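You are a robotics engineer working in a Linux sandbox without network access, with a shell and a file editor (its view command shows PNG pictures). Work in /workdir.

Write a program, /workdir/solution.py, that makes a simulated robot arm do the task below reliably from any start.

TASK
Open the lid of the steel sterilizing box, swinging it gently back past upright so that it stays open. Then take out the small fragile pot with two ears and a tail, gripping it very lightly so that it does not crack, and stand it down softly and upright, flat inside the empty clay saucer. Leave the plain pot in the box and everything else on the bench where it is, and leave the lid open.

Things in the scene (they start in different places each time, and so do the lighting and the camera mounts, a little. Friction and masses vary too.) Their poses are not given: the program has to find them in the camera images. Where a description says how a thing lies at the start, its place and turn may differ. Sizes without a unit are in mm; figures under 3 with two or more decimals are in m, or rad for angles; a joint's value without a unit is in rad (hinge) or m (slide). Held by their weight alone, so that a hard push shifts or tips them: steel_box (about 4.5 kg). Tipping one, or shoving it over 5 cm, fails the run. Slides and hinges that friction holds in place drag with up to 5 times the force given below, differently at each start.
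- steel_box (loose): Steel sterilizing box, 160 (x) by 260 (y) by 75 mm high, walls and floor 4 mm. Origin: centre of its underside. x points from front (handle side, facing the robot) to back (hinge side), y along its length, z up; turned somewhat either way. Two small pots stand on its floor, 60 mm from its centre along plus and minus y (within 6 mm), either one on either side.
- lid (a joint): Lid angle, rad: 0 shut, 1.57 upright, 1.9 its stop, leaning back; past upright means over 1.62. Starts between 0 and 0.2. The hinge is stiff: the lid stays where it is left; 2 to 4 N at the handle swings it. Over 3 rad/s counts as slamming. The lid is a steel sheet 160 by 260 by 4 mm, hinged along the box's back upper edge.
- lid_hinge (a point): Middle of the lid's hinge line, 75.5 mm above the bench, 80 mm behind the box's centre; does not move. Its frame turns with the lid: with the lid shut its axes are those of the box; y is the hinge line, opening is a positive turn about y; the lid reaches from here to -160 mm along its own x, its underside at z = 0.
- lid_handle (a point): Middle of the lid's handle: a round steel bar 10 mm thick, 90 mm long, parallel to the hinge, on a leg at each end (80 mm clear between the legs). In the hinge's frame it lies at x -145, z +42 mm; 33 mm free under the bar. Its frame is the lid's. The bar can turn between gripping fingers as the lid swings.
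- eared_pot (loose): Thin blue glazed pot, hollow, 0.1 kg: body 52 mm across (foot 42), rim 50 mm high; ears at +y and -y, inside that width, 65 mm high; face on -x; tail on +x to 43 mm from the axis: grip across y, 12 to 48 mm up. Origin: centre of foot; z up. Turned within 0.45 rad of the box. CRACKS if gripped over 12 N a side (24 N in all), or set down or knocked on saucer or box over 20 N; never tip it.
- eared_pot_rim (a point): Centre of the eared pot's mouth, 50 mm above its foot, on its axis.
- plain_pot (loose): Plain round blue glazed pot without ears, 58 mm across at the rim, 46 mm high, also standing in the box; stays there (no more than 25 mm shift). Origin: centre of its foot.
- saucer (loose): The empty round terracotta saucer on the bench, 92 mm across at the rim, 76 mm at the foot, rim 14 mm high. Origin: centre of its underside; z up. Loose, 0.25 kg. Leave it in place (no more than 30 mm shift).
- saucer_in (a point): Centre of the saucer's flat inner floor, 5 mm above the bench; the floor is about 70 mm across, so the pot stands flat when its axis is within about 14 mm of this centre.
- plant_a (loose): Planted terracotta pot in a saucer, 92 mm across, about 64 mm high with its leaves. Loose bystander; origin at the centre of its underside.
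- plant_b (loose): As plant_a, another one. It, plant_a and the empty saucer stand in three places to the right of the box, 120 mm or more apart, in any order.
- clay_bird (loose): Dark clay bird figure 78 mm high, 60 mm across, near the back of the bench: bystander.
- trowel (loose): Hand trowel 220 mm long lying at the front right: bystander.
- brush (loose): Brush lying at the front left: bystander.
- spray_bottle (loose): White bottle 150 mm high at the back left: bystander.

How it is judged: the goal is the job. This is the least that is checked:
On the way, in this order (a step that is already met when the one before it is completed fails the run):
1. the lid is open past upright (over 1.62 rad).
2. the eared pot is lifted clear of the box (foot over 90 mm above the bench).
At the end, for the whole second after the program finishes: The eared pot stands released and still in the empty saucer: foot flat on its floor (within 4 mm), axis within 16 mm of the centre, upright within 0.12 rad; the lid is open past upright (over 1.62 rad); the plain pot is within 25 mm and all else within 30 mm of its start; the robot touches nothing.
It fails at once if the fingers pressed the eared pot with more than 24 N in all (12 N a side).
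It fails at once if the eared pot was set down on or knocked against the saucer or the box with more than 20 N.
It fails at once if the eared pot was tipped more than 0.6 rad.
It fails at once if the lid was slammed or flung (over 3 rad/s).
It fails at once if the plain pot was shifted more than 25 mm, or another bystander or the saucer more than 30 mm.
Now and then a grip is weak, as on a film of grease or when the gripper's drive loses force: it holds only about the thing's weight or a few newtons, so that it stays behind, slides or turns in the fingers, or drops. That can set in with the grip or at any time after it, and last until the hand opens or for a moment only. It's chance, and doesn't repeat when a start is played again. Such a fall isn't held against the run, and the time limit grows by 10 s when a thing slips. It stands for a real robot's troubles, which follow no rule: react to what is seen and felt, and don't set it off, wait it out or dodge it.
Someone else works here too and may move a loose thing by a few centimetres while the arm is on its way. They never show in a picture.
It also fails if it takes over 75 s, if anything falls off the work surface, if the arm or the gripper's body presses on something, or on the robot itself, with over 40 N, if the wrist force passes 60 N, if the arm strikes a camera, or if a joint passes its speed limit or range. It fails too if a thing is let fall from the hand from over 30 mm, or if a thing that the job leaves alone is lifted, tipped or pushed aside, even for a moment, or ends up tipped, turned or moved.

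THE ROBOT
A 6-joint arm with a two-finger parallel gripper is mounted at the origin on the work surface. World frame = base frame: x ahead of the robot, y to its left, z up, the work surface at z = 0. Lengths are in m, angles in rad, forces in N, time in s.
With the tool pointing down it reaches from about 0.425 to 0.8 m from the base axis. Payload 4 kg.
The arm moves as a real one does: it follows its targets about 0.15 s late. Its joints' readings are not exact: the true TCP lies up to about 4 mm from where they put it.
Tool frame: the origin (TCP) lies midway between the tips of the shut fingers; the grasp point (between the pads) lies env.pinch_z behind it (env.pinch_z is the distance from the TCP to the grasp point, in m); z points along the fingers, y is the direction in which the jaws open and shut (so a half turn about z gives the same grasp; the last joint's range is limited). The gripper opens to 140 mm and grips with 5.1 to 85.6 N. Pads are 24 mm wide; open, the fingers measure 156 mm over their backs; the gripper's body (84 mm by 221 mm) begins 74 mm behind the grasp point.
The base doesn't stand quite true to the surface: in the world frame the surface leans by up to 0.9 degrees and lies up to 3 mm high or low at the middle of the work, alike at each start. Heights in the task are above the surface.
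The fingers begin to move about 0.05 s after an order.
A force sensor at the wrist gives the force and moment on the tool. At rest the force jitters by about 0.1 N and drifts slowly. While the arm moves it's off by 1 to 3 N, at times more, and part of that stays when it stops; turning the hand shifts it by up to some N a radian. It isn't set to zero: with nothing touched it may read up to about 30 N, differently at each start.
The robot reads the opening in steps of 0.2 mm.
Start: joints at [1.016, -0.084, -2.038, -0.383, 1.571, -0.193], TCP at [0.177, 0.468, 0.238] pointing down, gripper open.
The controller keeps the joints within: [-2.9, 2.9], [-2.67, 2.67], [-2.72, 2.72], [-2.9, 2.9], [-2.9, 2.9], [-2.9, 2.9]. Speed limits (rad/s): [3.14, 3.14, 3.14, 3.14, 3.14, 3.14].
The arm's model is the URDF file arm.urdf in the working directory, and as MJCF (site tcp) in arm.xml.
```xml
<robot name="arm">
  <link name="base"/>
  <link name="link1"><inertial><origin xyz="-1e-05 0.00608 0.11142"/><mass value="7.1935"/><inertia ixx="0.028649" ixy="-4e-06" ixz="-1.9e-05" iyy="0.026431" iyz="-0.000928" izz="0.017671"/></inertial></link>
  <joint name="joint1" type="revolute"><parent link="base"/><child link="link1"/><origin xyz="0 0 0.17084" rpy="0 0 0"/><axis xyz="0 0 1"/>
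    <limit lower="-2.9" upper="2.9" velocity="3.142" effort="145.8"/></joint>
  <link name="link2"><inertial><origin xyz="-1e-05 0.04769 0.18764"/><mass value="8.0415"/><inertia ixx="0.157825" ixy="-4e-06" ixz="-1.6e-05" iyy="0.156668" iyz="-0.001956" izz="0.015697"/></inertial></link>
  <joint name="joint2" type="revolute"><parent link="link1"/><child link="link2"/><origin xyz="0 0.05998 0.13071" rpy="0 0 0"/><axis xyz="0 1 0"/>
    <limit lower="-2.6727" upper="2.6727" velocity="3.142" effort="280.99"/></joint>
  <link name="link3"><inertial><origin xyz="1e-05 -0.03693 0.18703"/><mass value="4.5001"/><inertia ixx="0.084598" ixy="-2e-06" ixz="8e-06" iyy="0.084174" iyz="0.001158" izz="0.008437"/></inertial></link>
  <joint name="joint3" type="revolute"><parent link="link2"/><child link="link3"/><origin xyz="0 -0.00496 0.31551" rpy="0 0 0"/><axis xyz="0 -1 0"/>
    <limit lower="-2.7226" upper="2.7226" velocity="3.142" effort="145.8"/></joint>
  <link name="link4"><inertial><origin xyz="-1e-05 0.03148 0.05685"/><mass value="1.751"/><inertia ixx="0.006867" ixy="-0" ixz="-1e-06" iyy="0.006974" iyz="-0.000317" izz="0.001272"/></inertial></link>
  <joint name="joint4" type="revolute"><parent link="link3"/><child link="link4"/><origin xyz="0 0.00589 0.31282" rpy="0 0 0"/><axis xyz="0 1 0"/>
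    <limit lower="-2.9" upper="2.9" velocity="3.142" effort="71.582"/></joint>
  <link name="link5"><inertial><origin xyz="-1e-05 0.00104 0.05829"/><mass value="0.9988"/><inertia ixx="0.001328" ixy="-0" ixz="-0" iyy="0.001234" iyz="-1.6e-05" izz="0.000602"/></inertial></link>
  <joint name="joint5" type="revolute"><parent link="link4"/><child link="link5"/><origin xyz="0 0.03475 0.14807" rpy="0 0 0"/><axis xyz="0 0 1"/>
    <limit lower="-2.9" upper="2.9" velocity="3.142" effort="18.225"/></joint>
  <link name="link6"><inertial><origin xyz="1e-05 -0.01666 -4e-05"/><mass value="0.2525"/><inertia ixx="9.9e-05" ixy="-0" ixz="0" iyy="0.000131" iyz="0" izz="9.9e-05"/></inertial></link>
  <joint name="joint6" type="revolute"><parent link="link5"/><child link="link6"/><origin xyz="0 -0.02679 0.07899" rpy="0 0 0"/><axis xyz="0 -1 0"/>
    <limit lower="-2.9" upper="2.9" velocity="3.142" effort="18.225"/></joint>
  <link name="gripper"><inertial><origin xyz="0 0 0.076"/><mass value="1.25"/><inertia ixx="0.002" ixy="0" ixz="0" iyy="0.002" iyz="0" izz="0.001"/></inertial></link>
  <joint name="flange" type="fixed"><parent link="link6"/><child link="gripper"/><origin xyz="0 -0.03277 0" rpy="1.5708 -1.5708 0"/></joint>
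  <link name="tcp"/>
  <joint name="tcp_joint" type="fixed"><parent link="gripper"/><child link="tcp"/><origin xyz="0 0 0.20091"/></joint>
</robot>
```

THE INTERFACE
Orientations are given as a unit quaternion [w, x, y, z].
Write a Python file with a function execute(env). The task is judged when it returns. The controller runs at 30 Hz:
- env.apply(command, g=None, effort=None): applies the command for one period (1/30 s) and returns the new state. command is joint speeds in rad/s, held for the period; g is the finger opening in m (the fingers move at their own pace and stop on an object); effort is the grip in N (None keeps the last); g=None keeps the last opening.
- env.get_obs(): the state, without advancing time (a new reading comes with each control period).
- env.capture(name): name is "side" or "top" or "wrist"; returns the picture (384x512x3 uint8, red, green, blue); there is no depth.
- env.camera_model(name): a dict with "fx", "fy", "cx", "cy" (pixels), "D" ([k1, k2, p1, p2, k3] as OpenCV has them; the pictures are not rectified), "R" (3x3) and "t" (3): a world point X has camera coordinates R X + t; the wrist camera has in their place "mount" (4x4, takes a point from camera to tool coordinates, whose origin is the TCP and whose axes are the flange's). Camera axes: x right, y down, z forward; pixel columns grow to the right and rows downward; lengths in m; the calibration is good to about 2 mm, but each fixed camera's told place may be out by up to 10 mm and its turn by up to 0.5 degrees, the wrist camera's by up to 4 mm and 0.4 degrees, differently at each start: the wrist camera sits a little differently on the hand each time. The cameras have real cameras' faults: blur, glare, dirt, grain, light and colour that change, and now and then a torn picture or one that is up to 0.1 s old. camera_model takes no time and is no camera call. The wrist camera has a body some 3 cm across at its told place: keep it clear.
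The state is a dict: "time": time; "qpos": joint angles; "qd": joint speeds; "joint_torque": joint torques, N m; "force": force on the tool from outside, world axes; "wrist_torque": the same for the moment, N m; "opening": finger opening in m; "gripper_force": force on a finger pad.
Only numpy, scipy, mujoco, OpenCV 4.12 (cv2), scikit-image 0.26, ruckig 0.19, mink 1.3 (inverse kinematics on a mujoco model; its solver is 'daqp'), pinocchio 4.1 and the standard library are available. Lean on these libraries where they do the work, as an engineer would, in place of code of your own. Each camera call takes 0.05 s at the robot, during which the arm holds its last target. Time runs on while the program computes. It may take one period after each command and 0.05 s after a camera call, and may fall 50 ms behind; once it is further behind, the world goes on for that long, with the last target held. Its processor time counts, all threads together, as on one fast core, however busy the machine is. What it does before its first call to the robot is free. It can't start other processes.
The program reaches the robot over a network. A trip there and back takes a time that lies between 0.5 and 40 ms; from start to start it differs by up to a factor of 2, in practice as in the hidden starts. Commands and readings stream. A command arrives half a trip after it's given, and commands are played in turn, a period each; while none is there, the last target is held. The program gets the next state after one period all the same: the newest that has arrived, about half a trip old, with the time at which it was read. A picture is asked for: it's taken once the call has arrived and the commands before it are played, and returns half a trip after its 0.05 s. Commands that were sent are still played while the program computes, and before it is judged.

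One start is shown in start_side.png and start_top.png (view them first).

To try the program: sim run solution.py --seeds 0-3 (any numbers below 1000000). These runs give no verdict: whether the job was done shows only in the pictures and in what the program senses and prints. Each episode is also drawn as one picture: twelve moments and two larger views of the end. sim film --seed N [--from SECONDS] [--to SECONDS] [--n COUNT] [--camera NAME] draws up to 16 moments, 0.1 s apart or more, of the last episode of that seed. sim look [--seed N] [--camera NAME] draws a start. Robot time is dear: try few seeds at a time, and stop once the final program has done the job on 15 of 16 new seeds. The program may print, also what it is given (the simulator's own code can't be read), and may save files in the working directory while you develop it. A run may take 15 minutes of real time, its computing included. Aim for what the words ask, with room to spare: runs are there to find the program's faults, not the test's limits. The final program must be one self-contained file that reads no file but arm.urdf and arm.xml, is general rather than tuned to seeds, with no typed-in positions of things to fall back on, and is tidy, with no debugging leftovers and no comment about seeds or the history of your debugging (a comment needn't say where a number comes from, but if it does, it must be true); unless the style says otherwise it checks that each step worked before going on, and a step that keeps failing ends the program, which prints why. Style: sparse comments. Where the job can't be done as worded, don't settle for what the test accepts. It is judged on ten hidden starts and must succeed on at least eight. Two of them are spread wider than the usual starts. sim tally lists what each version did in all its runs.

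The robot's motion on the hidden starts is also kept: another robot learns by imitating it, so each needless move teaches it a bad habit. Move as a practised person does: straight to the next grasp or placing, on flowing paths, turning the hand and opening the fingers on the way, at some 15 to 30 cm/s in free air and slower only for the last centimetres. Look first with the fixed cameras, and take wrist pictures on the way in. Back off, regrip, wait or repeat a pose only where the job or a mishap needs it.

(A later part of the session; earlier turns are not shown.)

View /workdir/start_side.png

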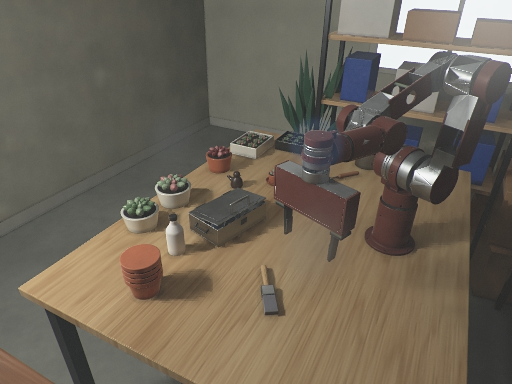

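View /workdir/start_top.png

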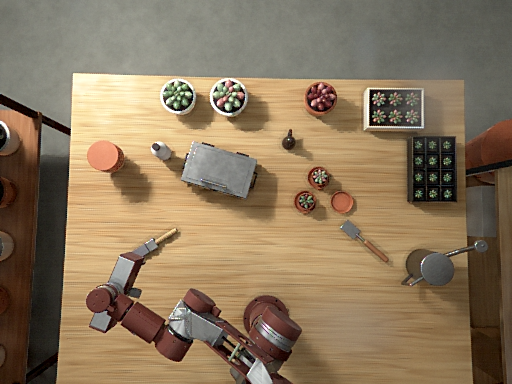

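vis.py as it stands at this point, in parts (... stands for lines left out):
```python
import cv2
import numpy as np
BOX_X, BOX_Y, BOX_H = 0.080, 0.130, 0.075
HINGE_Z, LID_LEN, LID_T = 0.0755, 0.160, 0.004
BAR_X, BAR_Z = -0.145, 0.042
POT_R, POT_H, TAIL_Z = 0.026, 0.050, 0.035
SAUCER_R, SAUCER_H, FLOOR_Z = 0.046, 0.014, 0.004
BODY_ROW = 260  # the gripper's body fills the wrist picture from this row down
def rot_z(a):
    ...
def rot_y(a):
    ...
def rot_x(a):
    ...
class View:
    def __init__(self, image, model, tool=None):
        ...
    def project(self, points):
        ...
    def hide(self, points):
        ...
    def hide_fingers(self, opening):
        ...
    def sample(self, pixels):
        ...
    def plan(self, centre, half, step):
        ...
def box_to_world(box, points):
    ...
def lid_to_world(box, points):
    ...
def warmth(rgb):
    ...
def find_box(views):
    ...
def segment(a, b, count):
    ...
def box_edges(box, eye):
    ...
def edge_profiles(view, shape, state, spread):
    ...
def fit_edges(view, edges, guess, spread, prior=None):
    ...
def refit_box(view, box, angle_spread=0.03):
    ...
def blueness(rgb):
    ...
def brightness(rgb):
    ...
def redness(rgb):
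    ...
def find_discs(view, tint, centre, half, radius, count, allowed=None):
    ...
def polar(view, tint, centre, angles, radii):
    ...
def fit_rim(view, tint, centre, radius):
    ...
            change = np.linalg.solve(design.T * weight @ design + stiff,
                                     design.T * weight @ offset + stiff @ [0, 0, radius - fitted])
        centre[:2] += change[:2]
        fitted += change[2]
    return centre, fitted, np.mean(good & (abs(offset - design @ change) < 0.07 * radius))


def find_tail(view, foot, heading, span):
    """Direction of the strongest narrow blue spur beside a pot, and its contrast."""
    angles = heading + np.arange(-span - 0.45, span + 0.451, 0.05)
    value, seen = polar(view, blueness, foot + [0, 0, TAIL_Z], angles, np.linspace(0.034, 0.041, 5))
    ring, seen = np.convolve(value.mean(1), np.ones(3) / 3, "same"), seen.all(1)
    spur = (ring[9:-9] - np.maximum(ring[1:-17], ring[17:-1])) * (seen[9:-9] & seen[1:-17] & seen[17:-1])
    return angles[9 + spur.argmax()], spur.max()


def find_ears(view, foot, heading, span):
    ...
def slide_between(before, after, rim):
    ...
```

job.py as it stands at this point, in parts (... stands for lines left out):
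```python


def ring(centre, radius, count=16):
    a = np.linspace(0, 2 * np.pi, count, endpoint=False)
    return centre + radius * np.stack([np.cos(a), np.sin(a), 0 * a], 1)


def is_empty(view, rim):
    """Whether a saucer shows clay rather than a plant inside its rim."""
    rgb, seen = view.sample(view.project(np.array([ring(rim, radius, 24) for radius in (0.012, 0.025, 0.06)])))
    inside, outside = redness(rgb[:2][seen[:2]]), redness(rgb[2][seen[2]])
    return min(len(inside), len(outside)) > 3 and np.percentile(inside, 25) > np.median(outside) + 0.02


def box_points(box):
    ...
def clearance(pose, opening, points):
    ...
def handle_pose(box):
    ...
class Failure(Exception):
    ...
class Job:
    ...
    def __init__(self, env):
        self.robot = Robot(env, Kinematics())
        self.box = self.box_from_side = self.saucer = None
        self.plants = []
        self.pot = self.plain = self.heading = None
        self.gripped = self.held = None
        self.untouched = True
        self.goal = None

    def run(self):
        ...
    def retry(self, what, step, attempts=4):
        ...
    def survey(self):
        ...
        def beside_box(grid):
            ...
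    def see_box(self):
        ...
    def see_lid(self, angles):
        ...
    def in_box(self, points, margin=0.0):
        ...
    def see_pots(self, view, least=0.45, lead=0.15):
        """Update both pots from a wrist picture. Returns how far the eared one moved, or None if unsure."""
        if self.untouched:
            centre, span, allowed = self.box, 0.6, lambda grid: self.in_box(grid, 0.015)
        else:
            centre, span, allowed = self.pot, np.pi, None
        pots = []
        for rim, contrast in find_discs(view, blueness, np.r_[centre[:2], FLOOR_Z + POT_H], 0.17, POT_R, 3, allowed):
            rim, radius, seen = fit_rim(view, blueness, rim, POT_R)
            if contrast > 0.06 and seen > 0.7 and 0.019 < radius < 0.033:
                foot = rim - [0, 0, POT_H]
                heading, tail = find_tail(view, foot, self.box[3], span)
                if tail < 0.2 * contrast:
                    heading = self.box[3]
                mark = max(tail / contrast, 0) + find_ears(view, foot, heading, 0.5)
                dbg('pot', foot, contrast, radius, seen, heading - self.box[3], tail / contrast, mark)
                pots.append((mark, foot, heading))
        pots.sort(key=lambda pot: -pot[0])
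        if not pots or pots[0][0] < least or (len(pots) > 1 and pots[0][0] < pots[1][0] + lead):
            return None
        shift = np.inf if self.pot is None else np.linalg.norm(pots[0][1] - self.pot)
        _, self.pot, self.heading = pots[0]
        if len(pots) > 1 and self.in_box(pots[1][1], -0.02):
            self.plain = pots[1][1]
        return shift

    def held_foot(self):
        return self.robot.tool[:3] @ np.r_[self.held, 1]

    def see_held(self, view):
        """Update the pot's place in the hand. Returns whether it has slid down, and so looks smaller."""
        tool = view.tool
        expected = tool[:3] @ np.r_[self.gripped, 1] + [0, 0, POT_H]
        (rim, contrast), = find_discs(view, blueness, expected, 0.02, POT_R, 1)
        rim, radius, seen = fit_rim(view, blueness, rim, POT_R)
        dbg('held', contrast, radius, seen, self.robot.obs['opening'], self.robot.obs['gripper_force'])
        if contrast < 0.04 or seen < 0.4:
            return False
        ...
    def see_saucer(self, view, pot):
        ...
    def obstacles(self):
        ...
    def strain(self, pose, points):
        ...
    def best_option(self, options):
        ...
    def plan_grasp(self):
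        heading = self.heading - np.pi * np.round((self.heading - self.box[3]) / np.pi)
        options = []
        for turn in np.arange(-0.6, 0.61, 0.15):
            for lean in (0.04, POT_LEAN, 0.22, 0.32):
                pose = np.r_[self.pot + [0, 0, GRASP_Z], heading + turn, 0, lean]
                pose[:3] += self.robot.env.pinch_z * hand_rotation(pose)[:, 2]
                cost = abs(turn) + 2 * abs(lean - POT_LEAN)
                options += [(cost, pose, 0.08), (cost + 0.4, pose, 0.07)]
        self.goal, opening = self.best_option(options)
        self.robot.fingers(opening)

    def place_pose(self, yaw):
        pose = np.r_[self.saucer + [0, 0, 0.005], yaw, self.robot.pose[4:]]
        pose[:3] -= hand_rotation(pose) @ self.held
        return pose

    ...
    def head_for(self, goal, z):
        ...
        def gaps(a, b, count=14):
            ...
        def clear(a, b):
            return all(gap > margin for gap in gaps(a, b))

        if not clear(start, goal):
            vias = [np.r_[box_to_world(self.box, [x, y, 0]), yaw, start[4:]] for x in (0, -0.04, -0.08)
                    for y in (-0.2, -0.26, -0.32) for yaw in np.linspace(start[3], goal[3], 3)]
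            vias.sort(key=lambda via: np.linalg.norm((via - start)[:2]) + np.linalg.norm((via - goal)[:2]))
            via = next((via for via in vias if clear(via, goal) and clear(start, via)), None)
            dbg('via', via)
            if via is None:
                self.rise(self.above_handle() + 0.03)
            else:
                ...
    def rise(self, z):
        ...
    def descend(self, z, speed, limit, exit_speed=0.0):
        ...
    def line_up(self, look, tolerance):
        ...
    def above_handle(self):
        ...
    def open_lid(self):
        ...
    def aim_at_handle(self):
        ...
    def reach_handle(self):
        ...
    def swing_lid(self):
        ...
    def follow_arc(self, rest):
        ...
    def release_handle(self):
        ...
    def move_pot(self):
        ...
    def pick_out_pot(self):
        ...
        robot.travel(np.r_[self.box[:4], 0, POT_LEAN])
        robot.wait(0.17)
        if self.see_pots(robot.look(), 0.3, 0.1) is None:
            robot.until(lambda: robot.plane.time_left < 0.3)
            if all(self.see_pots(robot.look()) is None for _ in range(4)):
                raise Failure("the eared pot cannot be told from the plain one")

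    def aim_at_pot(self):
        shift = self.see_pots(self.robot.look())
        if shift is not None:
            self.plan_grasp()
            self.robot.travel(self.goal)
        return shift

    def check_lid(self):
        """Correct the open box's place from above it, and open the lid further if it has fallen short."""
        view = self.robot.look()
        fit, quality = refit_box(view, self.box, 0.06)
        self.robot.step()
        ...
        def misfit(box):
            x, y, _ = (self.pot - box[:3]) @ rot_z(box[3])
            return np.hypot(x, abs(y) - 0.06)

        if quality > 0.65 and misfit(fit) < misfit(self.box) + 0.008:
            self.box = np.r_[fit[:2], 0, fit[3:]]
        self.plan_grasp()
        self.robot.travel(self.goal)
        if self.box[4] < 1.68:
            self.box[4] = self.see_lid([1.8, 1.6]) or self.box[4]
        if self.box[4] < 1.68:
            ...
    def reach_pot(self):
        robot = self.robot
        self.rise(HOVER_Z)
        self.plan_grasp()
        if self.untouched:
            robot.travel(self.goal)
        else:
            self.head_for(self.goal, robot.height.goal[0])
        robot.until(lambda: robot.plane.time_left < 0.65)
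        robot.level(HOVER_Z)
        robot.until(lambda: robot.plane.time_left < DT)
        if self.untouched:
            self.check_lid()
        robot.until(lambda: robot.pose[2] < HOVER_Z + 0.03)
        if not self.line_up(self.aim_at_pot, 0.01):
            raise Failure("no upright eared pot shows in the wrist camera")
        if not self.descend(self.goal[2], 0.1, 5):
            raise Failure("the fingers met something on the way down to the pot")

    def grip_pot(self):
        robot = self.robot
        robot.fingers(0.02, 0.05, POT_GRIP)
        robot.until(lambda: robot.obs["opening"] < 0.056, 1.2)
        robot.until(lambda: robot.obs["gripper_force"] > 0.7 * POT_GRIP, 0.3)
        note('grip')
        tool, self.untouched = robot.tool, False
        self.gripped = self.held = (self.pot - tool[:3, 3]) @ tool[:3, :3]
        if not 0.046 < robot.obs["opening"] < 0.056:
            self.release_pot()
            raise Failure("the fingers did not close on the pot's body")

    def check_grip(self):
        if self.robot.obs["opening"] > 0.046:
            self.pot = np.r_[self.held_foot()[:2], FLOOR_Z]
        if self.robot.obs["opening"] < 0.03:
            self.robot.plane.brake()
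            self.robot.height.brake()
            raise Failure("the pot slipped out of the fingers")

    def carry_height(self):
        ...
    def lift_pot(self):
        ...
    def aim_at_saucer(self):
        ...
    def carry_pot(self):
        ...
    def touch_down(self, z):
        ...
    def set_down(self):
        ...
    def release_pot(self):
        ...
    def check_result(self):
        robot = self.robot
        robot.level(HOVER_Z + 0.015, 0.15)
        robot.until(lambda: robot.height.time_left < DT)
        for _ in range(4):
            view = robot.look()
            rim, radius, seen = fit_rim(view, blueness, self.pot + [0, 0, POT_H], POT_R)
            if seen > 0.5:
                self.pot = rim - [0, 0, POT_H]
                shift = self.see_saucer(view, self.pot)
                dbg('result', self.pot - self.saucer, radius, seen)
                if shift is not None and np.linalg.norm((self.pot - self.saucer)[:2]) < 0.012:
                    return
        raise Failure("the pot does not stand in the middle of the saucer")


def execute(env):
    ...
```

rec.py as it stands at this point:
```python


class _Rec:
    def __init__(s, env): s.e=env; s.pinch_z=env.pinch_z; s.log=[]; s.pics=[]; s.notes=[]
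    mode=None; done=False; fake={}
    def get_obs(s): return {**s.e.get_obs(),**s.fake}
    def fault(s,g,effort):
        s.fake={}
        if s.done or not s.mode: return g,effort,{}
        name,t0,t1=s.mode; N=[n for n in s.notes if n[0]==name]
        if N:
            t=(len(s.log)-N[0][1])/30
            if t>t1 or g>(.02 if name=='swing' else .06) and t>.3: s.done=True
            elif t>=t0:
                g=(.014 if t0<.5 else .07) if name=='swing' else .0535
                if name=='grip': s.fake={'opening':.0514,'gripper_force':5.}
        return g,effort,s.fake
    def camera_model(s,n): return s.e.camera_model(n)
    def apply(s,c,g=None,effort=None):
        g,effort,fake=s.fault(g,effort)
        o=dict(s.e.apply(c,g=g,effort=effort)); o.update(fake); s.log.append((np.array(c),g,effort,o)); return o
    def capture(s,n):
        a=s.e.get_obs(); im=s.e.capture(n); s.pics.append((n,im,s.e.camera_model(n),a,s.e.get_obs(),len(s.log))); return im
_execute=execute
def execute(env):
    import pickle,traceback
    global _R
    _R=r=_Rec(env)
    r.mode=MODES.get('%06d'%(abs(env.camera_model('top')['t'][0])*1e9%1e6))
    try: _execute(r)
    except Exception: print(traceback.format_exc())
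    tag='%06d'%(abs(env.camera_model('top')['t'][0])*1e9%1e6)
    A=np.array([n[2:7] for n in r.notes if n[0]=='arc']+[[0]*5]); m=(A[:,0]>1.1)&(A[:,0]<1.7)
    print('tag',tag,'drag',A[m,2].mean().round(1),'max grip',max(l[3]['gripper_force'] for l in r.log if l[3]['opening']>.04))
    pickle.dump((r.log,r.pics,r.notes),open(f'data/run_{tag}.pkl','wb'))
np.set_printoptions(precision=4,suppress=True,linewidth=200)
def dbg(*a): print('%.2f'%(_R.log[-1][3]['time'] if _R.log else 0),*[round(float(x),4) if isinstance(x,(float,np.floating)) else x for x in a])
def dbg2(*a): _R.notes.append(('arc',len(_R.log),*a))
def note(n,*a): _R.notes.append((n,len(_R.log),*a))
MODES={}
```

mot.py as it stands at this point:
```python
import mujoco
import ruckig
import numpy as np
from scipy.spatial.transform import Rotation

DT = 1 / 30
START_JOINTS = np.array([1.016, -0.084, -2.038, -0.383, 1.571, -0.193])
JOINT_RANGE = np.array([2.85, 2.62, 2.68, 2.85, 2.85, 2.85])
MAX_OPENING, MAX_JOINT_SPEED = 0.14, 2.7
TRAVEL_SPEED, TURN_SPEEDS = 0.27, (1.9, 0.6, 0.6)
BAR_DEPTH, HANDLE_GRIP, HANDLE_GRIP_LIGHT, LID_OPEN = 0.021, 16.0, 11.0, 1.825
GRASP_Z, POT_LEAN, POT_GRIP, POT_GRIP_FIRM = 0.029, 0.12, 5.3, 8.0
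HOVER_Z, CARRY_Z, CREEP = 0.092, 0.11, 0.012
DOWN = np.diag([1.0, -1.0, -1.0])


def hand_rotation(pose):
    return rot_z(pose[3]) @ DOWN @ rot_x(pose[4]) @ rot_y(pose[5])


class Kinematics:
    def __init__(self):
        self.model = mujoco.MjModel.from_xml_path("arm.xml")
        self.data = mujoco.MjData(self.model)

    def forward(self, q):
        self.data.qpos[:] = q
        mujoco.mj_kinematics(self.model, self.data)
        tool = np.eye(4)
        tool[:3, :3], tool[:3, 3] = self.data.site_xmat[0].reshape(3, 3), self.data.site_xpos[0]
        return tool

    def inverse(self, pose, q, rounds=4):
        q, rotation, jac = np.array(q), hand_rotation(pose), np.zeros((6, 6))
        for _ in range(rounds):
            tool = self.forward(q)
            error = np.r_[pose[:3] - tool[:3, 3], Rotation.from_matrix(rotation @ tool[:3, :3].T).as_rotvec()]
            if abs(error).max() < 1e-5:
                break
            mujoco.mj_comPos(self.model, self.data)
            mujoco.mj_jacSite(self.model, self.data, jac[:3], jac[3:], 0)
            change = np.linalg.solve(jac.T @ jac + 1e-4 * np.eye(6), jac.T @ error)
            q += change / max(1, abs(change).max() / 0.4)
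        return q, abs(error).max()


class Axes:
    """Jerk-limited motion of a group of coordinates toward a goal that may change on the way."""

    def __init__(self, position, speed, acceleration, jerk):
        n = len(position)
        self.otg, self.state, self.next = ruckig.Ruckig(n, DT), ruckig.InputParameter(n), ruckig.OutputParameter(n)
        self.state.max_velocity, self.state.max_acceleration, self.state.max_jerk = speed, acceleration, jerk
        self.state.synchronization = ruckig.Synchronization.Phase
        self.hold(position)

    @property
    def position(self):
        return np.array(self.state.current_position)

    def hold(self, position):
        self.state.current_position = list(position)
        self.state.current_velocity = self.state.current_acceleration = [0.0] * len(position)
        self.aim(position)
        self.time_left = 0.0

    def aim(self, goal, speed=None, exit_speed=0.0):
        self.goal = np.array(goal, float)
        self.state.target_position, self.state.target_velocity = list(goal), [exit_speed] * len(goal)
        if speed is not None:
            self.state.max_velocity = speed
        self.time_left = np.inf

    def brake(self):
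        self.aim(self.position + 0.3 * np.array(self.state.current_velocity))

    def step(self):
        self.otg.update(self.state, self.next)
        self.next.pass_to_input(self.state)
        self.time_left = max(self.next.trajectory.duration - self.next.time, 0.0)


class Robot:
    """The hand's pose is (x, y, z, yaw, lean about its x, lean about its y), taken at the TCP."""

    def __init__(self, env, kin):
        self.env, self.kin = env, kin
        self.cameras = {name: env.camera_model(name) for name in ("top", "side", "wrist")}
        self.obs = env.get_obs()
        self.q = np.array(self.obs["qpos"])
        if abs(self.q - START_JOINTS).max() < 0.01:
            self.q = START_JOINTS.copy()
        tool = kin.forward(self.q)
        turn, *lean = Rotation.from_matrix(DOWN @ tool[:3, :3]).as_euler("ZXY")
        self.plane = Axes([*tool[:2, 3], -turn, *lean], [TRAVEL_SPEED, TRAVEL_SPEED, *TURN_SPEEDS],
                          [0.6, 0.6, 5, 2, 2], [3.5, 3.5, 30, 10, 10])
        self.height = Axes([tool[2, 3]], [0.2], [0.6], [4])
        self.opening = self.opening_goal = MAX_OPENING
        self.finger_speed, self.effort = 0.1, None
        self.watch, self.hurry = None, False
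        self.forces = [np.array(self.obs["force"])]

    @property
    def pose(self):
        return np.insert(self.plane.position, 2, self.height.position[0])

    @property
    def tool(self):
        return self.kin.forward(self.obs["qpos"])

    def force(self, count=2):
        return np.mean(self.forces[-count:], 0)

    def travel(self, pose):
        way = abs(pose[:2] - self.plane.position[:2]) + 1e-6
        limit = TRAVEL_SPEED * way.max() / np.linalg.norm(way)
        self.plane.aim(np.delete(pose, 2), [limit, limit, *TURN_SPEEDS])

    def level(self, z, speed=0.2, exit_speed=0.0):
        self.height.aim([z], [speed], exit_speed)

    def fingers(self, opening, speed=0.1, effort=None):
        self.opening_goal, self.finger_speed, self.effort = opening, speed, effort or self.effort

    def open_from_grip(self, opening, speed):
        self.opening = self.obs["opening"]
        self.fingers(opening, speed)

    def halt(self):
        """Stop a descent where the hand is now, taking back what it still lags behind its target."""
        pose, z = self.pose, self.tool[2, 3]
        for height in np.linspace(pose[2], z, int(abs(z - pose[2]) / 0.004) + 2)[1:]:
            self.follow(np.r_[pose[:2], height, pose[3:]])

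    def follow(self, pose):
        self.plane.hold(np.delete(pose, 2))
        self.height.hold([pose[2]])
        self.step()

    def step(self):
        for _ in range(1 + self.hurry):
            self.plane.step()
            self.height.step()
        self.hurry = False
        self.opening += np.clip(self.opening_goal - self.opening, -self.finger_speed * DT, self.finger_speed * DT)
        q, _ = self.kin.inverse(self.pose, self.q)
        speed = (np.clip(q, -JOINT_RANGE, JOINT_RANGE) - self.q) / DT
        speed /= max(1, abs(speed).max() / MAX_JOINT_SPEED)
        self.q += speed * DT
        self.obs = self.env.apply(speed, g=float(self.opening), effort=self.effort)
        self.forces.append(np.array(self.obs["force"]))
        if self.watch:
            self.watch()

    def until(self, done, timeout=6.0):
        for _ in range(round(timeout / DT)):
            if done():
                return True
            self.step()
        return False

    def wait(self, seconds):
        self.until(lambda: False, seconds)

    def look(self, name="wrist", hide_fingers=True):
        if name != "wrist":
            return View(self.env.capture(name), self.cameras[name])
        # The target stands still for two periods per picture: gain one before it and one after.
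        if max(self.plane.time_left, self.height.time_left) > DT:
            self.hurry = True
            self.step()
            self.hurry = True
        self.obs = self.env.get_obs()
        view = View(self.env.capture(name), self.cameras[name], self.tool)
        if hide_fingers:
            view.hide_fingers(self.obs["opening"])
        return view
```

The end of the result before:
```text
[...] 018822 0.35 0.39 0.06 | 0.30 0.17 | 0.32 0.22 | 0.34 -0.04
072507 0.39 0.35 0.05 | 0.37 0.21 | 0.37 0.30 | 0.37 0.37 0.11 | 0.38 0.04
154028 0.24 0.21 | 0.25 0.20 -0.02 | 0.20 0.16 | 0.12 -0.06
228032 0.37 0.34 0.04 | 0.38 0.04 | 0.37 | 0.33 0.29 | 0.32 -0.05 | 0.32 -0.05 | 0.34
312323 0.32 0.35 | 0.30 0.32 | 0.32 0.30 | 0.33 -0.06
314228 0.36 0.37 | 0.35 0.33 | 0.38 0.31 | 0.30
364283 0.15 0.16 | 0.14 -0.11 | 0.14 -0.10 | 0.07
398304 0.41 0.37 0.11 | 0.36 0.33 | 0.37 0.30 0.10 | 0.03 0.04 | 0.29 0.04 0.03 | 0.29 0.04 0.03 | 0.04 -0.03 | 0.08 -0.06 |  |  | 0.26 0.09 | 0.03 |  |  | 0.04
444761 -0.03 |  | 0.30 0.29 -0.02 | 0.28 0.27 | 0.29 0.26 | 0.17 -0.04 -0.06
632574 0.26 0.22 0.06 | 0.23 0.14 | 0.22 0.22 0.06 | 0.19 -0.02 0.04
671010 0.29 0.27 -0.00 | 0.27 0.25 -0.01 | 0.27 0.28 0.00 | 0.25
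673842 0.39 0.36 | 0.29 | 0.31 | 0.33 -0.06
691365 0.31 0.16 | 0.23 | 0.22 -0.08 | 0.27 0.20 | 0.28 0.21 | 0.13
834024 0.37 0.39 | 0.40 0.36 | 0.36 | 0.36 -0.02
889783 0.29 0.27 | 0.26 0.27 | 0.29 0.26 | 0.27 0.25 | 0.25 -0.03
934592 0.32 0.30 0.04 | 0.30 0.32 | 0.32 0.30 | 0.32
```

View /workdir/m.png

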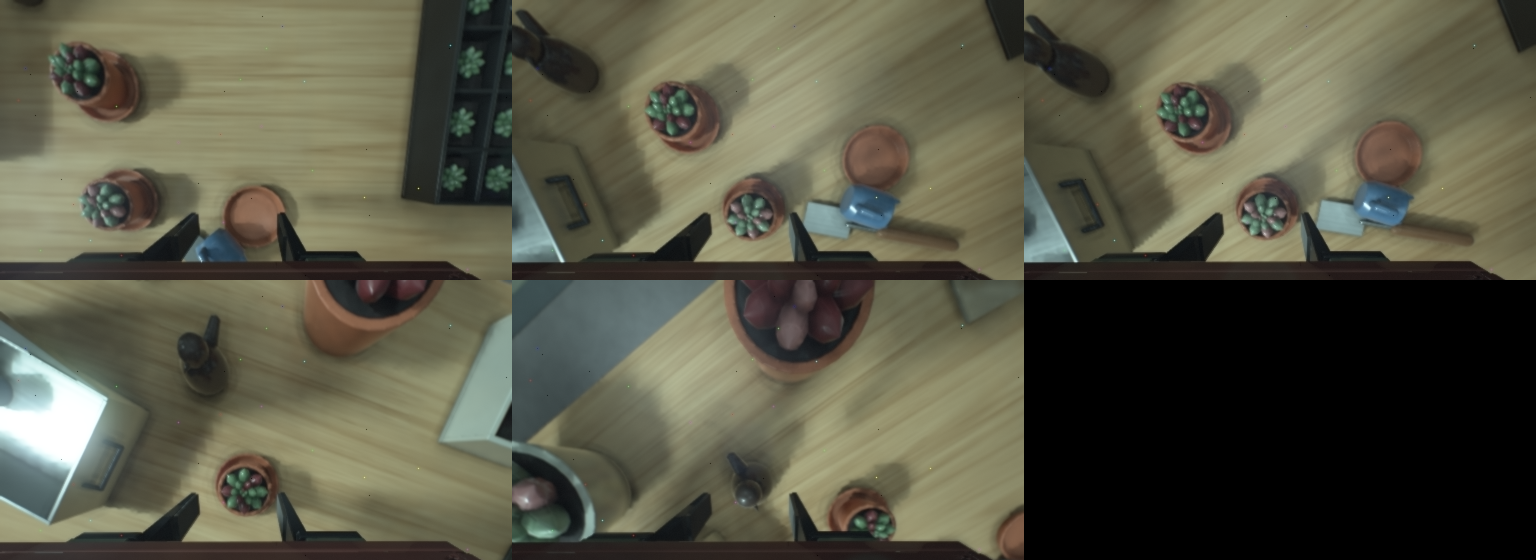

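```bash
cd /workdir; python - <<'E'
def sub(s,a,b):
    assert s.count(a)==1,(s.count(a),a); return s.replace(a,b)
s=open('vis.py').read()
s=sub(s,"def find_tail(",'''def mouth_blueness(view, rim):
    value, seen = polar(view, blueness, rim, np.linspace(0, 2 * np.pi, 16), np.array([0.008, 0.014, 0.019]))
    return np.median(value[seen]) if seen.any() else 0.0


def find_tail(''')
open('vis.py','w').write(s)
s=open('job.py').read()
s=sub(s,"self.untouched = True\n","self.untouched, self.glaze = True, None\n")
a=s.index("        if self.untouched:\n            centre, span"); b=s.index("    def held_foot")
s=s[:a]+'''        if self.untouched:
            centre, span, whole, allowed = self.box, 0.6, 0.7, lambda grid: self.in_box(grid, 0.015)
        else:
            # After a mishap it may be anywhere near, and turned; only a whole round mouth shows that it stands.
            centre, span, whole, allowed = self.pot, np.pi, 0.85, None
        pots = []
        for rim, contrast in find_discs(view, blueness, np.r_[centre[:2], FLOOR_Z + POT_H], 0.17, POT_R, 3, allowed):
            rim, radius, seen = fit_rim(view, blueness, rim, POT_R)
            glaze = mouth_blueness(view, rim)
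            if contrast < 0.06 or seen < whole or not 0.019 < radius < 0.033:
                continue
            if not self.untouched and glaze < 0.4 * self.glaze:
                continue
            foot = rim - [0, 0, POT_H]
            heading, tail = find_tail(view, foot, self.box[3], span)
            if tail < 0.2 * contrast:
                heading = self.box[3]
            mark = max(tail / contrast, 0) + find_ears(view, foot, heading, 0.5)
            dbg('pot', foot, contrast, radius, seen, heading - self.box[3], tail / contrast, mark, glaze)
            pots.append((mark, foot, heading, glaze))
        bluest = max((pot[3] for pot in pots), default=0)
        pots = sorted((pot for pot in pots if pot[3] > 0.4 * bluest), key=lambda pot: -pot[0])
        if not pots or pots[0][0] < least or (len(pots) > 1 and pots[0][0] < pots[1][0] + lead):
            return None
        _, foot, heading, glaze = pots[0]
        if not self.untouched and self.plain is not None and np.linalg.norm(foot - self.plain) < 0.03:
            return None
        shift = np.inf if self.pot is None else np.linalg.norm(foot - self.pot)
        self.pot, self.heading = foot, heading
        if self.untouched:
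            self.glaze = glaze
            if len(pots) > 1 and self.in_box(pots[1][1], -0.02):
                self.plain = pots[1][1]
        return shift

'''+s[b:]
s=sub(s,"            if seen > 0.5:\n","            if seen > 0.75 and mouth_blueness(view, rim) > 0.25 * self.glaze:\n")
open('job.py','w').write(s)
s=open('rec.py').read()
s=s.replace("(.014 if t0<.5 else .07)","(.04 if t0<.5 else .07)").replace("                if name=='grip'","                if name=='swing' and t0<.5: s.fake={'opening':.009}\n                if name=='grip'")
open('rec.py','w').write(s)
E
cat vis.py mot.py job.py rec.py > dev.py; echo "MODES={'934592':('swing',0,1.1),'072507':('grip',.75,.95),'398304':('grip',2.4,2.6)}" >> dev.py
sim run dev.py --seeds 1,15,7 > out.txt; grep -v -e best -e drawn -e survey -e held out.txt | cut -c1-170
```

```text
seed 1: ran (21.95 s, 0.13 s of it while the program computed)
  peaks (forces smoothed over 0.04 s; joint_speed as a share of its limit): {'wrist_N': 18.55, 'joint_speed': 0.54}
  printed:
    0.00 saucer [ 0.649  -0.2416  0.014 ] 0.1674 0.0445 1.0
    1.07 box [0.439  0.2697 0.0009 0.6625 0.1358] 0.7639
    1.79 box [0.4384 0.2683 0.0048 0.6633 0.1488] 0.918
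    2.52 box [0.439  0.2678 0.0042 0.6661 0.1702] 1.0
    5.11 lid [ 0.0079  0.0088 -0.0003 -0.0071  0.5179] 0.7365
    5.1 s: the handle is not in the fingers
    5.86 box [0.4497 0.2765 0.0017 0.6737 0.514 ] 0.8475
    6.32 box [0.4502 0.2771 0.0011 0.6722 0.5117] 0.8621
    7.11 box [0.4491 0.2754 0.0035 0.6683 0.5164] 0.86
    9.83 lid [ 0.0076  0.0058 -0.0003  0.002   1.8473] 0.8099
    10.77 pot [0.4111 0.3178 0.004 ] 0.2341 0.0247 1.0 -0.15 0.3183 0.3579 0.3236
    10.77 pot [0.4882 0.2199 0.004 ] 0.1817 0.0218 1.0 0.0 0.1332 0.6342 0.3112
    12.06 open box [0.4426 0.2756 0.0028 0.6678 1.8374] 0.7524
    12.06 pot [0.4062 0.3209 0.004 ] 0.2152 0.0254 0.9167 0.0 -0.0475 0.1049 0.3248
    12.06 pot [0.484  0.2265 0.004 ] 0.1973 0.0233 1.0 -0.1 0.3928 0.8708 0.2882
    12.26 pot [0.4097 0.3194 0.004 ] 0.2147 0.0251 0.8167 0.0 -0.0285 0.1058 0.3156
    12.26 pot [0.4852 0.2267 0.004 ] 0.193 0.023 1.0 0.0 0.1988 0.5102 0.2824
    14.47 slide 0.0 0.006
    16.48 saucer [ 0.6587 -0.2604  0.    ] 1.0
    17.30 saucer [ 0.6567 -0.2599  0.    ] 0.5167
    17.62 saucer [ 0.6571 -0.2601  0.    ] 0.45
    19.32 touch 0.0 5.2779
    20.58 saucer [ 0.6584 -0.2607  0.    ] 0.6167
    20.58 result [-0.0025  0.0003  0.004 ] 0.027 0.9667
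    Done: the lid is open and the eared pot stands in the saucer.
    tag 934592 drag 6.5 max grip 5.93538188013099
seed 15: ran (17.62 s, 0.06 s of it while the program computed)
  peaks (forces smoothed over 0.04 s; joint_speed as a share of its limit): {'wrist_N': 12.35, 'joint_speed': 0.66}
  printed:
    0.00 saucer [ 0.5382 -0.1855  0.014 ] 0.1584 0.0453 1.0
    1.18 box [0.5136 0.2953 0.0013 0.0878 0.0465] 0.6903
    1.88 box [0.5122 0.2928 0.0061 0.0932 0.069 ] 0.9194
    2.74 box [0.5131 0.2926 0.0052 0.0972 0.0797] 1.0
    6.17 lid [-0.003  -0.0006 -0.0005  0.003   1.807 ] 0.7692
    7.11 pot [0.5146 0.2337 0.004 ] 0.2596 0.0248 1.0 0.0 0.1208 0.1462 0.3953
    7.11 pot [0.5035 0.3453 0.004 ] 0.2117 0.0221 1.0 -0.1 0.2935 0.5234 0.3593
    8.44 open box [0.5111 0.2925 0.0042 0.109  1.8323] 0.678
    8.44 pot [0.5061 0.3517 0.004 ] 0.2203 0.0219 1.0 -0.15 0.5309 0.9141 0.3747
    8.44 pot [0.5174 0.2404 0.004 ] 0.1168 0.0267 1.0 0.0 0.0401 0.0648 0.2124
    8.68 pot [0.5044 0.351  0.004 ] 0.217 0.0234 1.0 -0.15 0.5176 0.9197 0.3683
    8.68 pot [0.5163 0.2393 0.004 ] 0.18 0.0275 1.0 0.0 0.0166 0.1016 0.2954
    10.91 slide 0.0 0.006
    12.5 s: the pot slipped out of the fingers
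    13.68 pot [0.5158 0.2389 0.004 ] 0.1888 0.0272 1.0 0.0 0.0829 0.1694 0.3247
    13.84 pot [0.5164 0.2394 0.004 ] 0.1973 0.0273 1.0 0.0 0.1146 0.2201 0.3455
    14.01 pot [0.5164 0.2394 0.004 ] 0.1962 0.0272 1.0 0.0 0.1352 0.2299 0.3359
    14.18 pot [0.5163 0.2395 0.004 ] 0.1964 0.0272 1.0 0.0 0.127 0.2311 0.333
    14.34 pot [0.5164 0.2395 0.004 ] 0.1955 0.0271 0.9833 0.0 0.1222 0.2236 0.3429
    14.5 s: no upright eared pot shows in the wrist camera
    14.57 pot [0.5164 0.2396 0.004 ] 0.1955 0.0271 0.9833 0.0 0.1156 0.2196 0.329
    14.74 pot [0.5163 0.2394 0.004 ] 0.1954 0.027 1.0 0.0 0.1449 0.2578 0.3374
    14.91 pot [0.5163 0.2394 0.004 ] 0.1955 0.0271 1.0 0.0 0.124 0.2336 0.3418
    15.07 pot [0.5164 0.2395 0.004 ] 0.1954 0.0271 1.0 0.0 0.127 0.236 0.3469
    15.24 pot [0.5164 0.2395 0.004 ] 0.1961 0.027 0.9833 0.0 0.126 0.2392 0.3378
    15.4 s: no upright eared pot shows in the wrist camera
    15.47 pot [0.5163 0.2395 0.004 ] 0.1957 0.0271 1.0 0.0 0.1259 0.2361 0.3447
    15.64 pot [0.5163 0.2395 0.004 ] 0.1951 0.0271 1.0 0.0 0.1252 0.2401 0.3444
    15.81 pot [0.5164 0.2395 0.004 ] 0.1956 0.0271 1.0 0.0 0.1264 0.2299 0.3402
    15.97 pot [0.5163 0.2395 0.004 ] 0.1954 0.0271 1.0 0.0 0.1309 0.2414 0.3396
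    16.14 pot [0.5163 0.2394 0.004 ] 0.1951 0.0271 0.9833 0.0 0.1402 0.2499 0.3296
    16.3 s: no upright eared pot shows in the wrist camera
    Stopped: could not stand the eared pot in the saucer.
    tag 072507 drag 5.7 max grip 5.70459175018641
seed 7: ran (17.99 s, 0.06 s of it while the program computed)
  peaks (forces smoothed over 0.04 s; joint_speed as a share of its limit): {'wrist_N': 15.97, 'joint_speed': 0.49}
  printed:
    0.00 saucer [ 0.445  -0.3581  0.014 ] 0.152 0.045 1.0
    1.77 box [ 0.6207  0.1567  0.0009 -0.2093  0.1543] 0.7619
    2.47 box [ 0.6199  0.1539  0.0024 -0.2026  0.1491] 0.7903
    3.23 box [ 0.6199  0.1535  0.0026 -0.1994  0.1673] 0.8571
    6.55 lid [-0.0005  0.0014  0.0001 -0.0007  1.8158] 0.8205
    7.47 pot [0.6301 0.2126 0.004 ] 0.2511 0.024 1.0 0.0 0.056 0.1753 0.4056
    7.47 pot [0.6076 0.0891 0.004 ] 0.207 0.0211 0.9667 0.5 0.3491 1.0913 0.3849
    8.62 open box [ 0.617   0.1508 -0.0006 -0.1945  1.8305] 0.7965
    8.62 pot [0.6064 0.0925 0.004 ] 0.2311 0.0216 1.0 0.25 0.6034 1.1536 0.3679
    8.62 pot [0.6275 0.2156 0.004 ] 0.1922 0.0239 1.0 0.0 -0.0102 0.0585 0.3242
    8.86 pot [0.6059 0.0929 0.004 ] 0.2343 0.0221 1.0 0.25 0.5554 1.1047 0.3661
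    8.86 pot [0.6276 0.2163 0.004 ] 0.1733 0.024 1.0 0.0 -0.021 -0.0175 0.3046
    11.08 slide 0.0 0.0063
    13.02 saucer [ 0.4407 -0.3564  0.    ] 1.0
    14.4 s: the pot slipped out of the fingers
    16.7 s: no upright eared pot shows in the wrist camera
    Traceback (most recent call last):
      File "/workdir/dev.py", line 1129, in execute
        try: _execute(r)
             ~~~~~~~~^^^
      File "/workdir/dev.py", line 1095, in execute
        job.run()
        ~~~~~~~^^
      File "/workdir/dev.py", line 562, in run
        self.retry("stand the eared pot in the saucer", self.move_pot)
        ~~~~~~~~~~^^^^^^^^^^^^^^^^^^^^^^^^^^^^^^^^^^^^^^^^^^^^^^^^^^^^
      File "/workdir/dev.py", line 567, in retry
        return step()
      File "/workdir/dev.py", line 896, in move_pot
        self.reach_pot()
        ~~~~~~~~~~~~~~^^
      File "/workdir/dev.py", line 958, in reach_pot
        robot.until(lambda: robot.plane.time_left < 0.65)
        ~~~~~~~~~~~^^^^^^^^^^^^^^^^^^^^^^^^^^^^^^^^^^^^^^
      File "/workdir/dev.py", line 479, in until
        self.step()
        ~~~~~~~~~^^
      File "/workdir/dev.py", line 462, in step
        self.plane.step()
        ~~~~~~~~~~~~~~~^^
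      File "/workdir/dev.py", line 398, in step
        self.otg.update(self.state, self.next)
        ~~~~~~~~~~~~~~~^^^^^^^^^^^^^^^^^^^^^^^
    ruckig.RuckigError: 
    [ruckig] error in step 2 in dof: 2 for t sync: 0.000000 input: 
    inp.synchronization = Synchronization.Phase
    inp.current_position = [0.4540023482244692, -0.3377749056929608, 0.05553547415491895, 1.155557966632342e-33, 0.12]
    inp.current_velocity = [-8.673617379884035e-19, 1.734723475976807e-18, 2.220446049250313e-16, 0, 1.996352633729263e-17]
    inp.current_acceleration = [0, 0, 0, 0, 0]
    inp.target_position = [0.4540023482244692, -0.3377749056929608, 0.05553547415491869, 0, 0.12]
    inp.target_velocity = [0, 0, 0, 0, 0]
    inp.target_acceleration = [0, 0, 0, 0, 0]
    inp.max_velocity = [0.1909188309256669, 0.1909188309256669, 1.9, 0.6, 0.6]
    inp.max_acceleration = [0.6, 0.6, 5, 2, 2]
    inp.max_jerk = [3.5, 3.5, 30, 10, 10]
    inp.max_position = [inf, inf, inf, inf, inf]
    inp.min_position = [-inf, -inf, -inf, -inf, -inf]
    
    
    tag 398304 drag 5.6 max grip 5.738644446651051
3 run
```

```bash
cd /workdir; cat > t11.py <<'E'
for f in ('vis','mot','ut'): exec(open(f+'.py').read())
kin=Kinematics()
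log,pics,notes=pickle.load(open('data/run_072507.pkl','rb'))
cv2.imwrite('m.png',grid([cv2.resize(p[1][100:280,130:380],None,fx=3,fy=3,interpolation=cv2.INTER_CUBIC) for p in (pics[-16],pics[-1])],2))
k=[n for n in notes if n[0]=='grip'][0][1]
for l in log[k+18:k+70:2]: o=l[3]; print(round(o['time'],2),(o['force']-log[k][3]['force']).round(1),kin.forward(o['qpos'])[:3,3],round(o['opening'],4),round(o['gripper_force'],1),round(l[1],4))
E
python t11.py
```

View /workdir/m.png

```text
11.24 [ 0.7  1.4 -0.8] [0.5057 0.3514 0.0745] 0.0514 5.3 0.02
11.31 [ 0.6  0.  -1.9] [0.5053 0.351  0.0841] 0.0514 5.3 0.02
11.38 [ 0.5 -0.6 -2.8] [0.5049 0.351  0.0938] 0.0514 5.3 0.02
11.44 [ 0.6  0.  -2.1] [0.5048 0.3507 0.1038] 0.0514 5.0 0.0535
11.51 [0.3 0.1 0.3] [0.5054 0.3491 0.1134] 0.0514 5.0 0.0535
11.57 [0.8 1.3 1.4] [0.5065 0.3453 0.1215] 0.0514 5.0 0.0535
11.64 [0.1 1.4 0.4] [0.5069 0.3387 0.1262] 0.0532 0.0 0.02
11.71 [-0.2  1.1 -0.1] [0.5071 0.3288 0.1278] 0.0445 0.0 0.02
11.78 [ 0.2  0.9 -1. ] [0.5071 0.3159 0.1273] 0.031 0.0 0.02
11.84 [-0.   0.9 -0.5] [0.5078 0.3011 0.1271] 0.0228 0.0 0.0276
11.91 [-1.2  0.1 -0.9] [0.509  0.2848 0.1275] 0.0247 0.0 0.0316
11.97 [-1.   0.1  0. ] [0.51   0.2675 0.1276] 0.0299 0.0 0.0356
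12.04 [-0.6  0.2 -0.7] [0.5108 0.2501 0.1278] 0.0341 0.0 0.0396
12.11 [-0.5 -0.5 -0.8] [0.5113 0.2337 0.1279] 0.0382 0.0 0.0436
12.18 [-0.  -1.1 -1. ] [0.5117 0.2193 0.128 ] 0.0423 0.0 0.0476
12.24 [ 1.1 -0.9 -0.5] [0.5119 0.2073 0.128 ] 0.0462 0.0 0.0516
12.31 [-0.7 -1.2 -0.3] [0.5122 0.198  0.1281] 0.0501 0.0 0.0556
12.38 [ 0.5 -1.2 -1.1] [0.5126 0.1914 0.1281] 0.0542 0.0 0.0596
12.44 [ 0.3 -0.4 -0.9] [0.513  0.1875 0.1281] 0.0582 0.0 0.0636
12.51 [ 0.1 -0.7 -1.1] [0.5132 0.1863 0.128 ] 0.0623 0.0 0.0676
12.57 [-0.5 -0.1 -0.6] [0.5134 0.1868 0.1282] 0.0662 0.0 0.0729
12.64 [ 0.2 -0.1 -1. ] [0.514  0.1883 0.1285] 0.071 0.0 0.0796
12.71 [ 0.9  0.1 -1.4] [0.5141 0.1906 0.1284] 0.0768 0.0 0.08
12.78 [ 0.5  0.4 -1.3] [0.5139 0.1933 0.1282] 0.0792 0.0 0.08
12.84 [ 0.  -0.6 -1.8] [0.5136 0.1972 0.1281] 0.0799 0.0 0.08
12.91 [ 0.4 -1.  -2.1] [0.5132 0.2029 0.128 ] 0.0799 0.0 0.08
```

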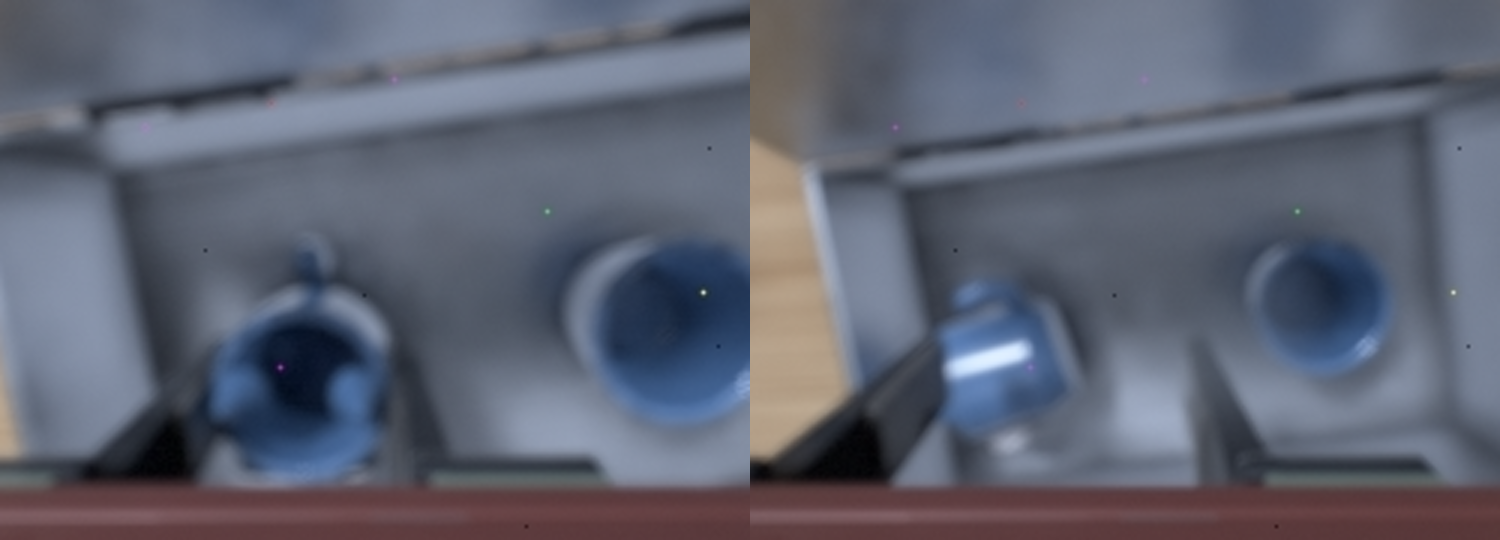

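```bash
cd /workdir; python - <<'E'
def sub(s,a,b):
    assert s.count(a)==1,(s.count(a),a); return s.replace(a,b)
s=open('mot.py').read()
s=sub(s,"        self.state.synchronization = ruckig.Synchronization.Phase\n","")
s=sub(s,"        self.time_left = np.inf\n","        self.state.synchronization = ruckig.Synchronization.Phase\n        self.time_left = np.inf\n")
s=sub(s,"        self.otg.update(self.state, self.next)\n",'''        if self.time_left == 0 and not any(self.state.target_velocity):
            return
        try:
            self.otg.update(self.state, self.next)
        except ruckig.RuckigError:
            # Ruckig can fail to synchronize moves of next to no length.
            self.state.synchronization = ruckig.Synchronization.No
            self.state.current_velocity = np.round(self.state.current_velocity, 6)
            self.state.current_acceleration = np.round(self.state.current_acceleration, 6)
            self.otg.update(self.state, self.next)
''')
open('mot.py','w').write(s)

s=open('job.py').read()
a=s.index("        if self.untouched:\n            centre, span"); b=s.index("    def held_foot")
s=s[:a]+'''        if not self.untouched:
            return self.see_pot_again(view)
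        pots = []
        centre = self.box[:3] + [0, 0, FLOOR_Z + POT_H]
        for rim, contrast in find_discs(view, blueness, centre, 0.17, POT_R, 3, lambda grid: self.in_box(grid, 0.015)):
            rim, radius, seen = fit_rim(view, blueness, rim, POT_R)
            if contrast > 0.06 and seen > 0.7 and 0.019 < radius < 0.033:
                pots.append(describe_pot(view, rim, contrast, self.box[3], 0.6))
        bluest = max((pot.glaze for pot in pots), default=0)
        pots = sorted((pot for pot in pots if pot.glaze >= min(0.4 * bluest, bluest)), key=lambda pot: -pot.mark)
        dbg('pots', pots)
        if not pots or pots[0].mark < least or (len(pots) > 1 and pots[0].mark < pots[1].mark + lead):
            return None
        shift = np.inf if self.pot is None else np.linalg.norm(pots[0].foot - self.pot)
        self.pot, self.heading, self.glaze = pots[0].foot, pots[0].heading, pots[0].glaze
        if len(pots) > 1 and self.in_box(pots[1].foot, -0.02):
            self.plain = pots[1].foot
        return shift

    def see_pot_again(self, view):
        """Find the eared pot by its glaze after a mishap. Returns how far it moved, or None unless it clearly stands."""
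        for rim, contrast in find_discs(view, blueness, np.r_[self.pot[:2], FLOOR_Z + POT_H], 0.17, POT_R, 4):
            rim, radius, seen = fit_rim(view, blueness, rim, POT_R)
            pot = describe_pot(view, rim, contrast, self.box[3], np.pi)
            dbg('again', pot, contrast, radius, seen)
            is_plain = self.plain is not None and np.linalg.norm(pot.foot - self.plain) < 0.035
            if contrast > 0.08 and pot.glaze > 0.4 * self.glaze and not is_plain:
                shift, self.pot, self.heading = np.linalg.norm(pot.foot - self.pot), pot.foot, pot.heading
                return shift if seen > 0.85 and 0.019 < radius < 0.033 and pot.mark > 0.45 else None
        return None

'''+s[b:]
s=sub(s,"def is_empty(",'''def describe_pot(view, rim, contrast, heading, span):
    """A pot's mark is high if it has a tail and ears; its heading is that of the tail, if one shows."""
    foot = rim - [0, 0, POT_H]
    direction, tail = find_tail(view, foot, heading, span)
    tail = max(tail, 0) / max(contrast, 0.01)
    heading = direction if tail > 0.2 else heading
    return Pot(foot, heading, tail + find_ears(view, foot, heading, 0.5), mouth_blueness(view, rim))


def is_empty(''')
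s=sub(s,'''        self.goal, opening = self.best_option(options)
        self.robot.fingers(opening)
''','''        return self.best_option(options)
''')
s=sub(s,'''    def aim_at_pot(self):
        shift = self.see_pots(self.robot.look())
        if shift is not None:
            self.plan_grasp()
            self.robot.travel(self.goal)
        return shift
''','''    def head_for_pot(self):
        self.goal, opening = self.plan_grasp()
        self.robot.fingers(opening)
        if self.untouched:
            self.robot.travel(self.goal)
        else:
            self.head_for(self.goal, self.robot.height.goal[0])

    def aim_at_pot(self):
        shift = self.see_pots(self.robot.look())
        self.head_for_pot()
        return shift
''')
s=sub(s,"        self.plan_grasp()\n        self.robot.travel(self.goal)\n        if self.box[4]","        self.head_for_pot()\n        if self.box[4]")
s=sub(s,'''        self.plan_grasp()
        if self.untouched:
            robot.travel(self.goal)
        else:
            self.head_for(self.goal, robot.height.goal[0])
''','''        self.head_for_pot()
''')
s=sub(s,'''                self.rise(self.above_handle() + 0.03)
''','''                raise Failure("there is no clear way past the lid")
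''') if False else s
open('job.py','w').write(s)
E
cat > build.py <<'E'
import re,sys
vis,mot,job=(open(f+'.py').read() for f in ('vis','mot','job'))
head='''"""Open the steel box's lid, take out the eared pot and stand it in the empty saucer."""
from collections import namedtuple

import cv2
import mujoco
import numpy as np
import ruckig
from scipy.spatial.transform import Rotation

# The things, in m. BOX_X and BOX_Y are half sizes; the bar is given in the hinge's frame.
BOX_X, BOX_Y, BOX_H, FLOOR_Z = 0.080, 0.130, 0.075, 0.004
HINGE_Z, LID_LEN, LID_T = 0.0755, 0.160, 0.004
BAR_X, BAR_Z = -0.145, 0.042
POT_R, POT_H, TAIL_Z = 0.026, 0.050, 0.035
SAUCER_R, SAUCER_H, SAUCER_FLOOR_Z = 0.046, 0.014, 0.005

# The robot.
DT = 1 / 30
START_JOINTS = np.array([1.016, -0.084, -2.038, -0.383, 1.571, -0.193])
JOINT_RANGE = np.array([2.85, 2.62, 2.68, 2.85, 2.85, 2.85])
MAX_OPENING, MAX_JOINT_SPEED = 0.14, 2.7
BODY_ROW = 260  # the gripper's body fills the wrist picture from this row down
DOWN = np.diag([1.0, -1.0, -1.0])

# The way the job is done.
TRAVEL_SPEED, TURN_SPEEDS, CREEP = 0.27, (1.9, 0.6, 0.6), 0.012
BAR_DEPTH, LID_OPEN = 0.021, 1.83
HANDLE_GRIP, HANDLE_GRIP_LIGHT, POT_GRIP, POT_GRIP_FIRM = 16.0, 11.0, 5.3, 8.0
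GRASP_Z, HOVER_Z, CARRY_Z = 0.029, 0.092, 0.11
POT_LEAN = 0.12  # keeps the wrist camera clear of the open lid

Pot = namedtuple("Pot", "foot heading mark glaze")


'''
s=head+vis[vis.index('def rot_z'):]+'\n\n'+mot[mot.index('def hand_rotation'):]+job
s=s.replace("self.saucer + [0, 0, 0.005]","self.saucer + [0, 0, SAUCER_FLOOR_Z]")
open('dev.py','w').write(s+open('rec.py').read())
s=re.sub(r'(?m)^ *(dbg2?|note)\(.*\n','',s)
s=re.sub(r'\n{4,}','\n\n\n',s)
open('solution.py','w').write(s)
E
python build.py; python -m pyflakes solution.py 2>&1 | head; wc -l solution.py; cat solution.py | sed -n '28,480p'
```

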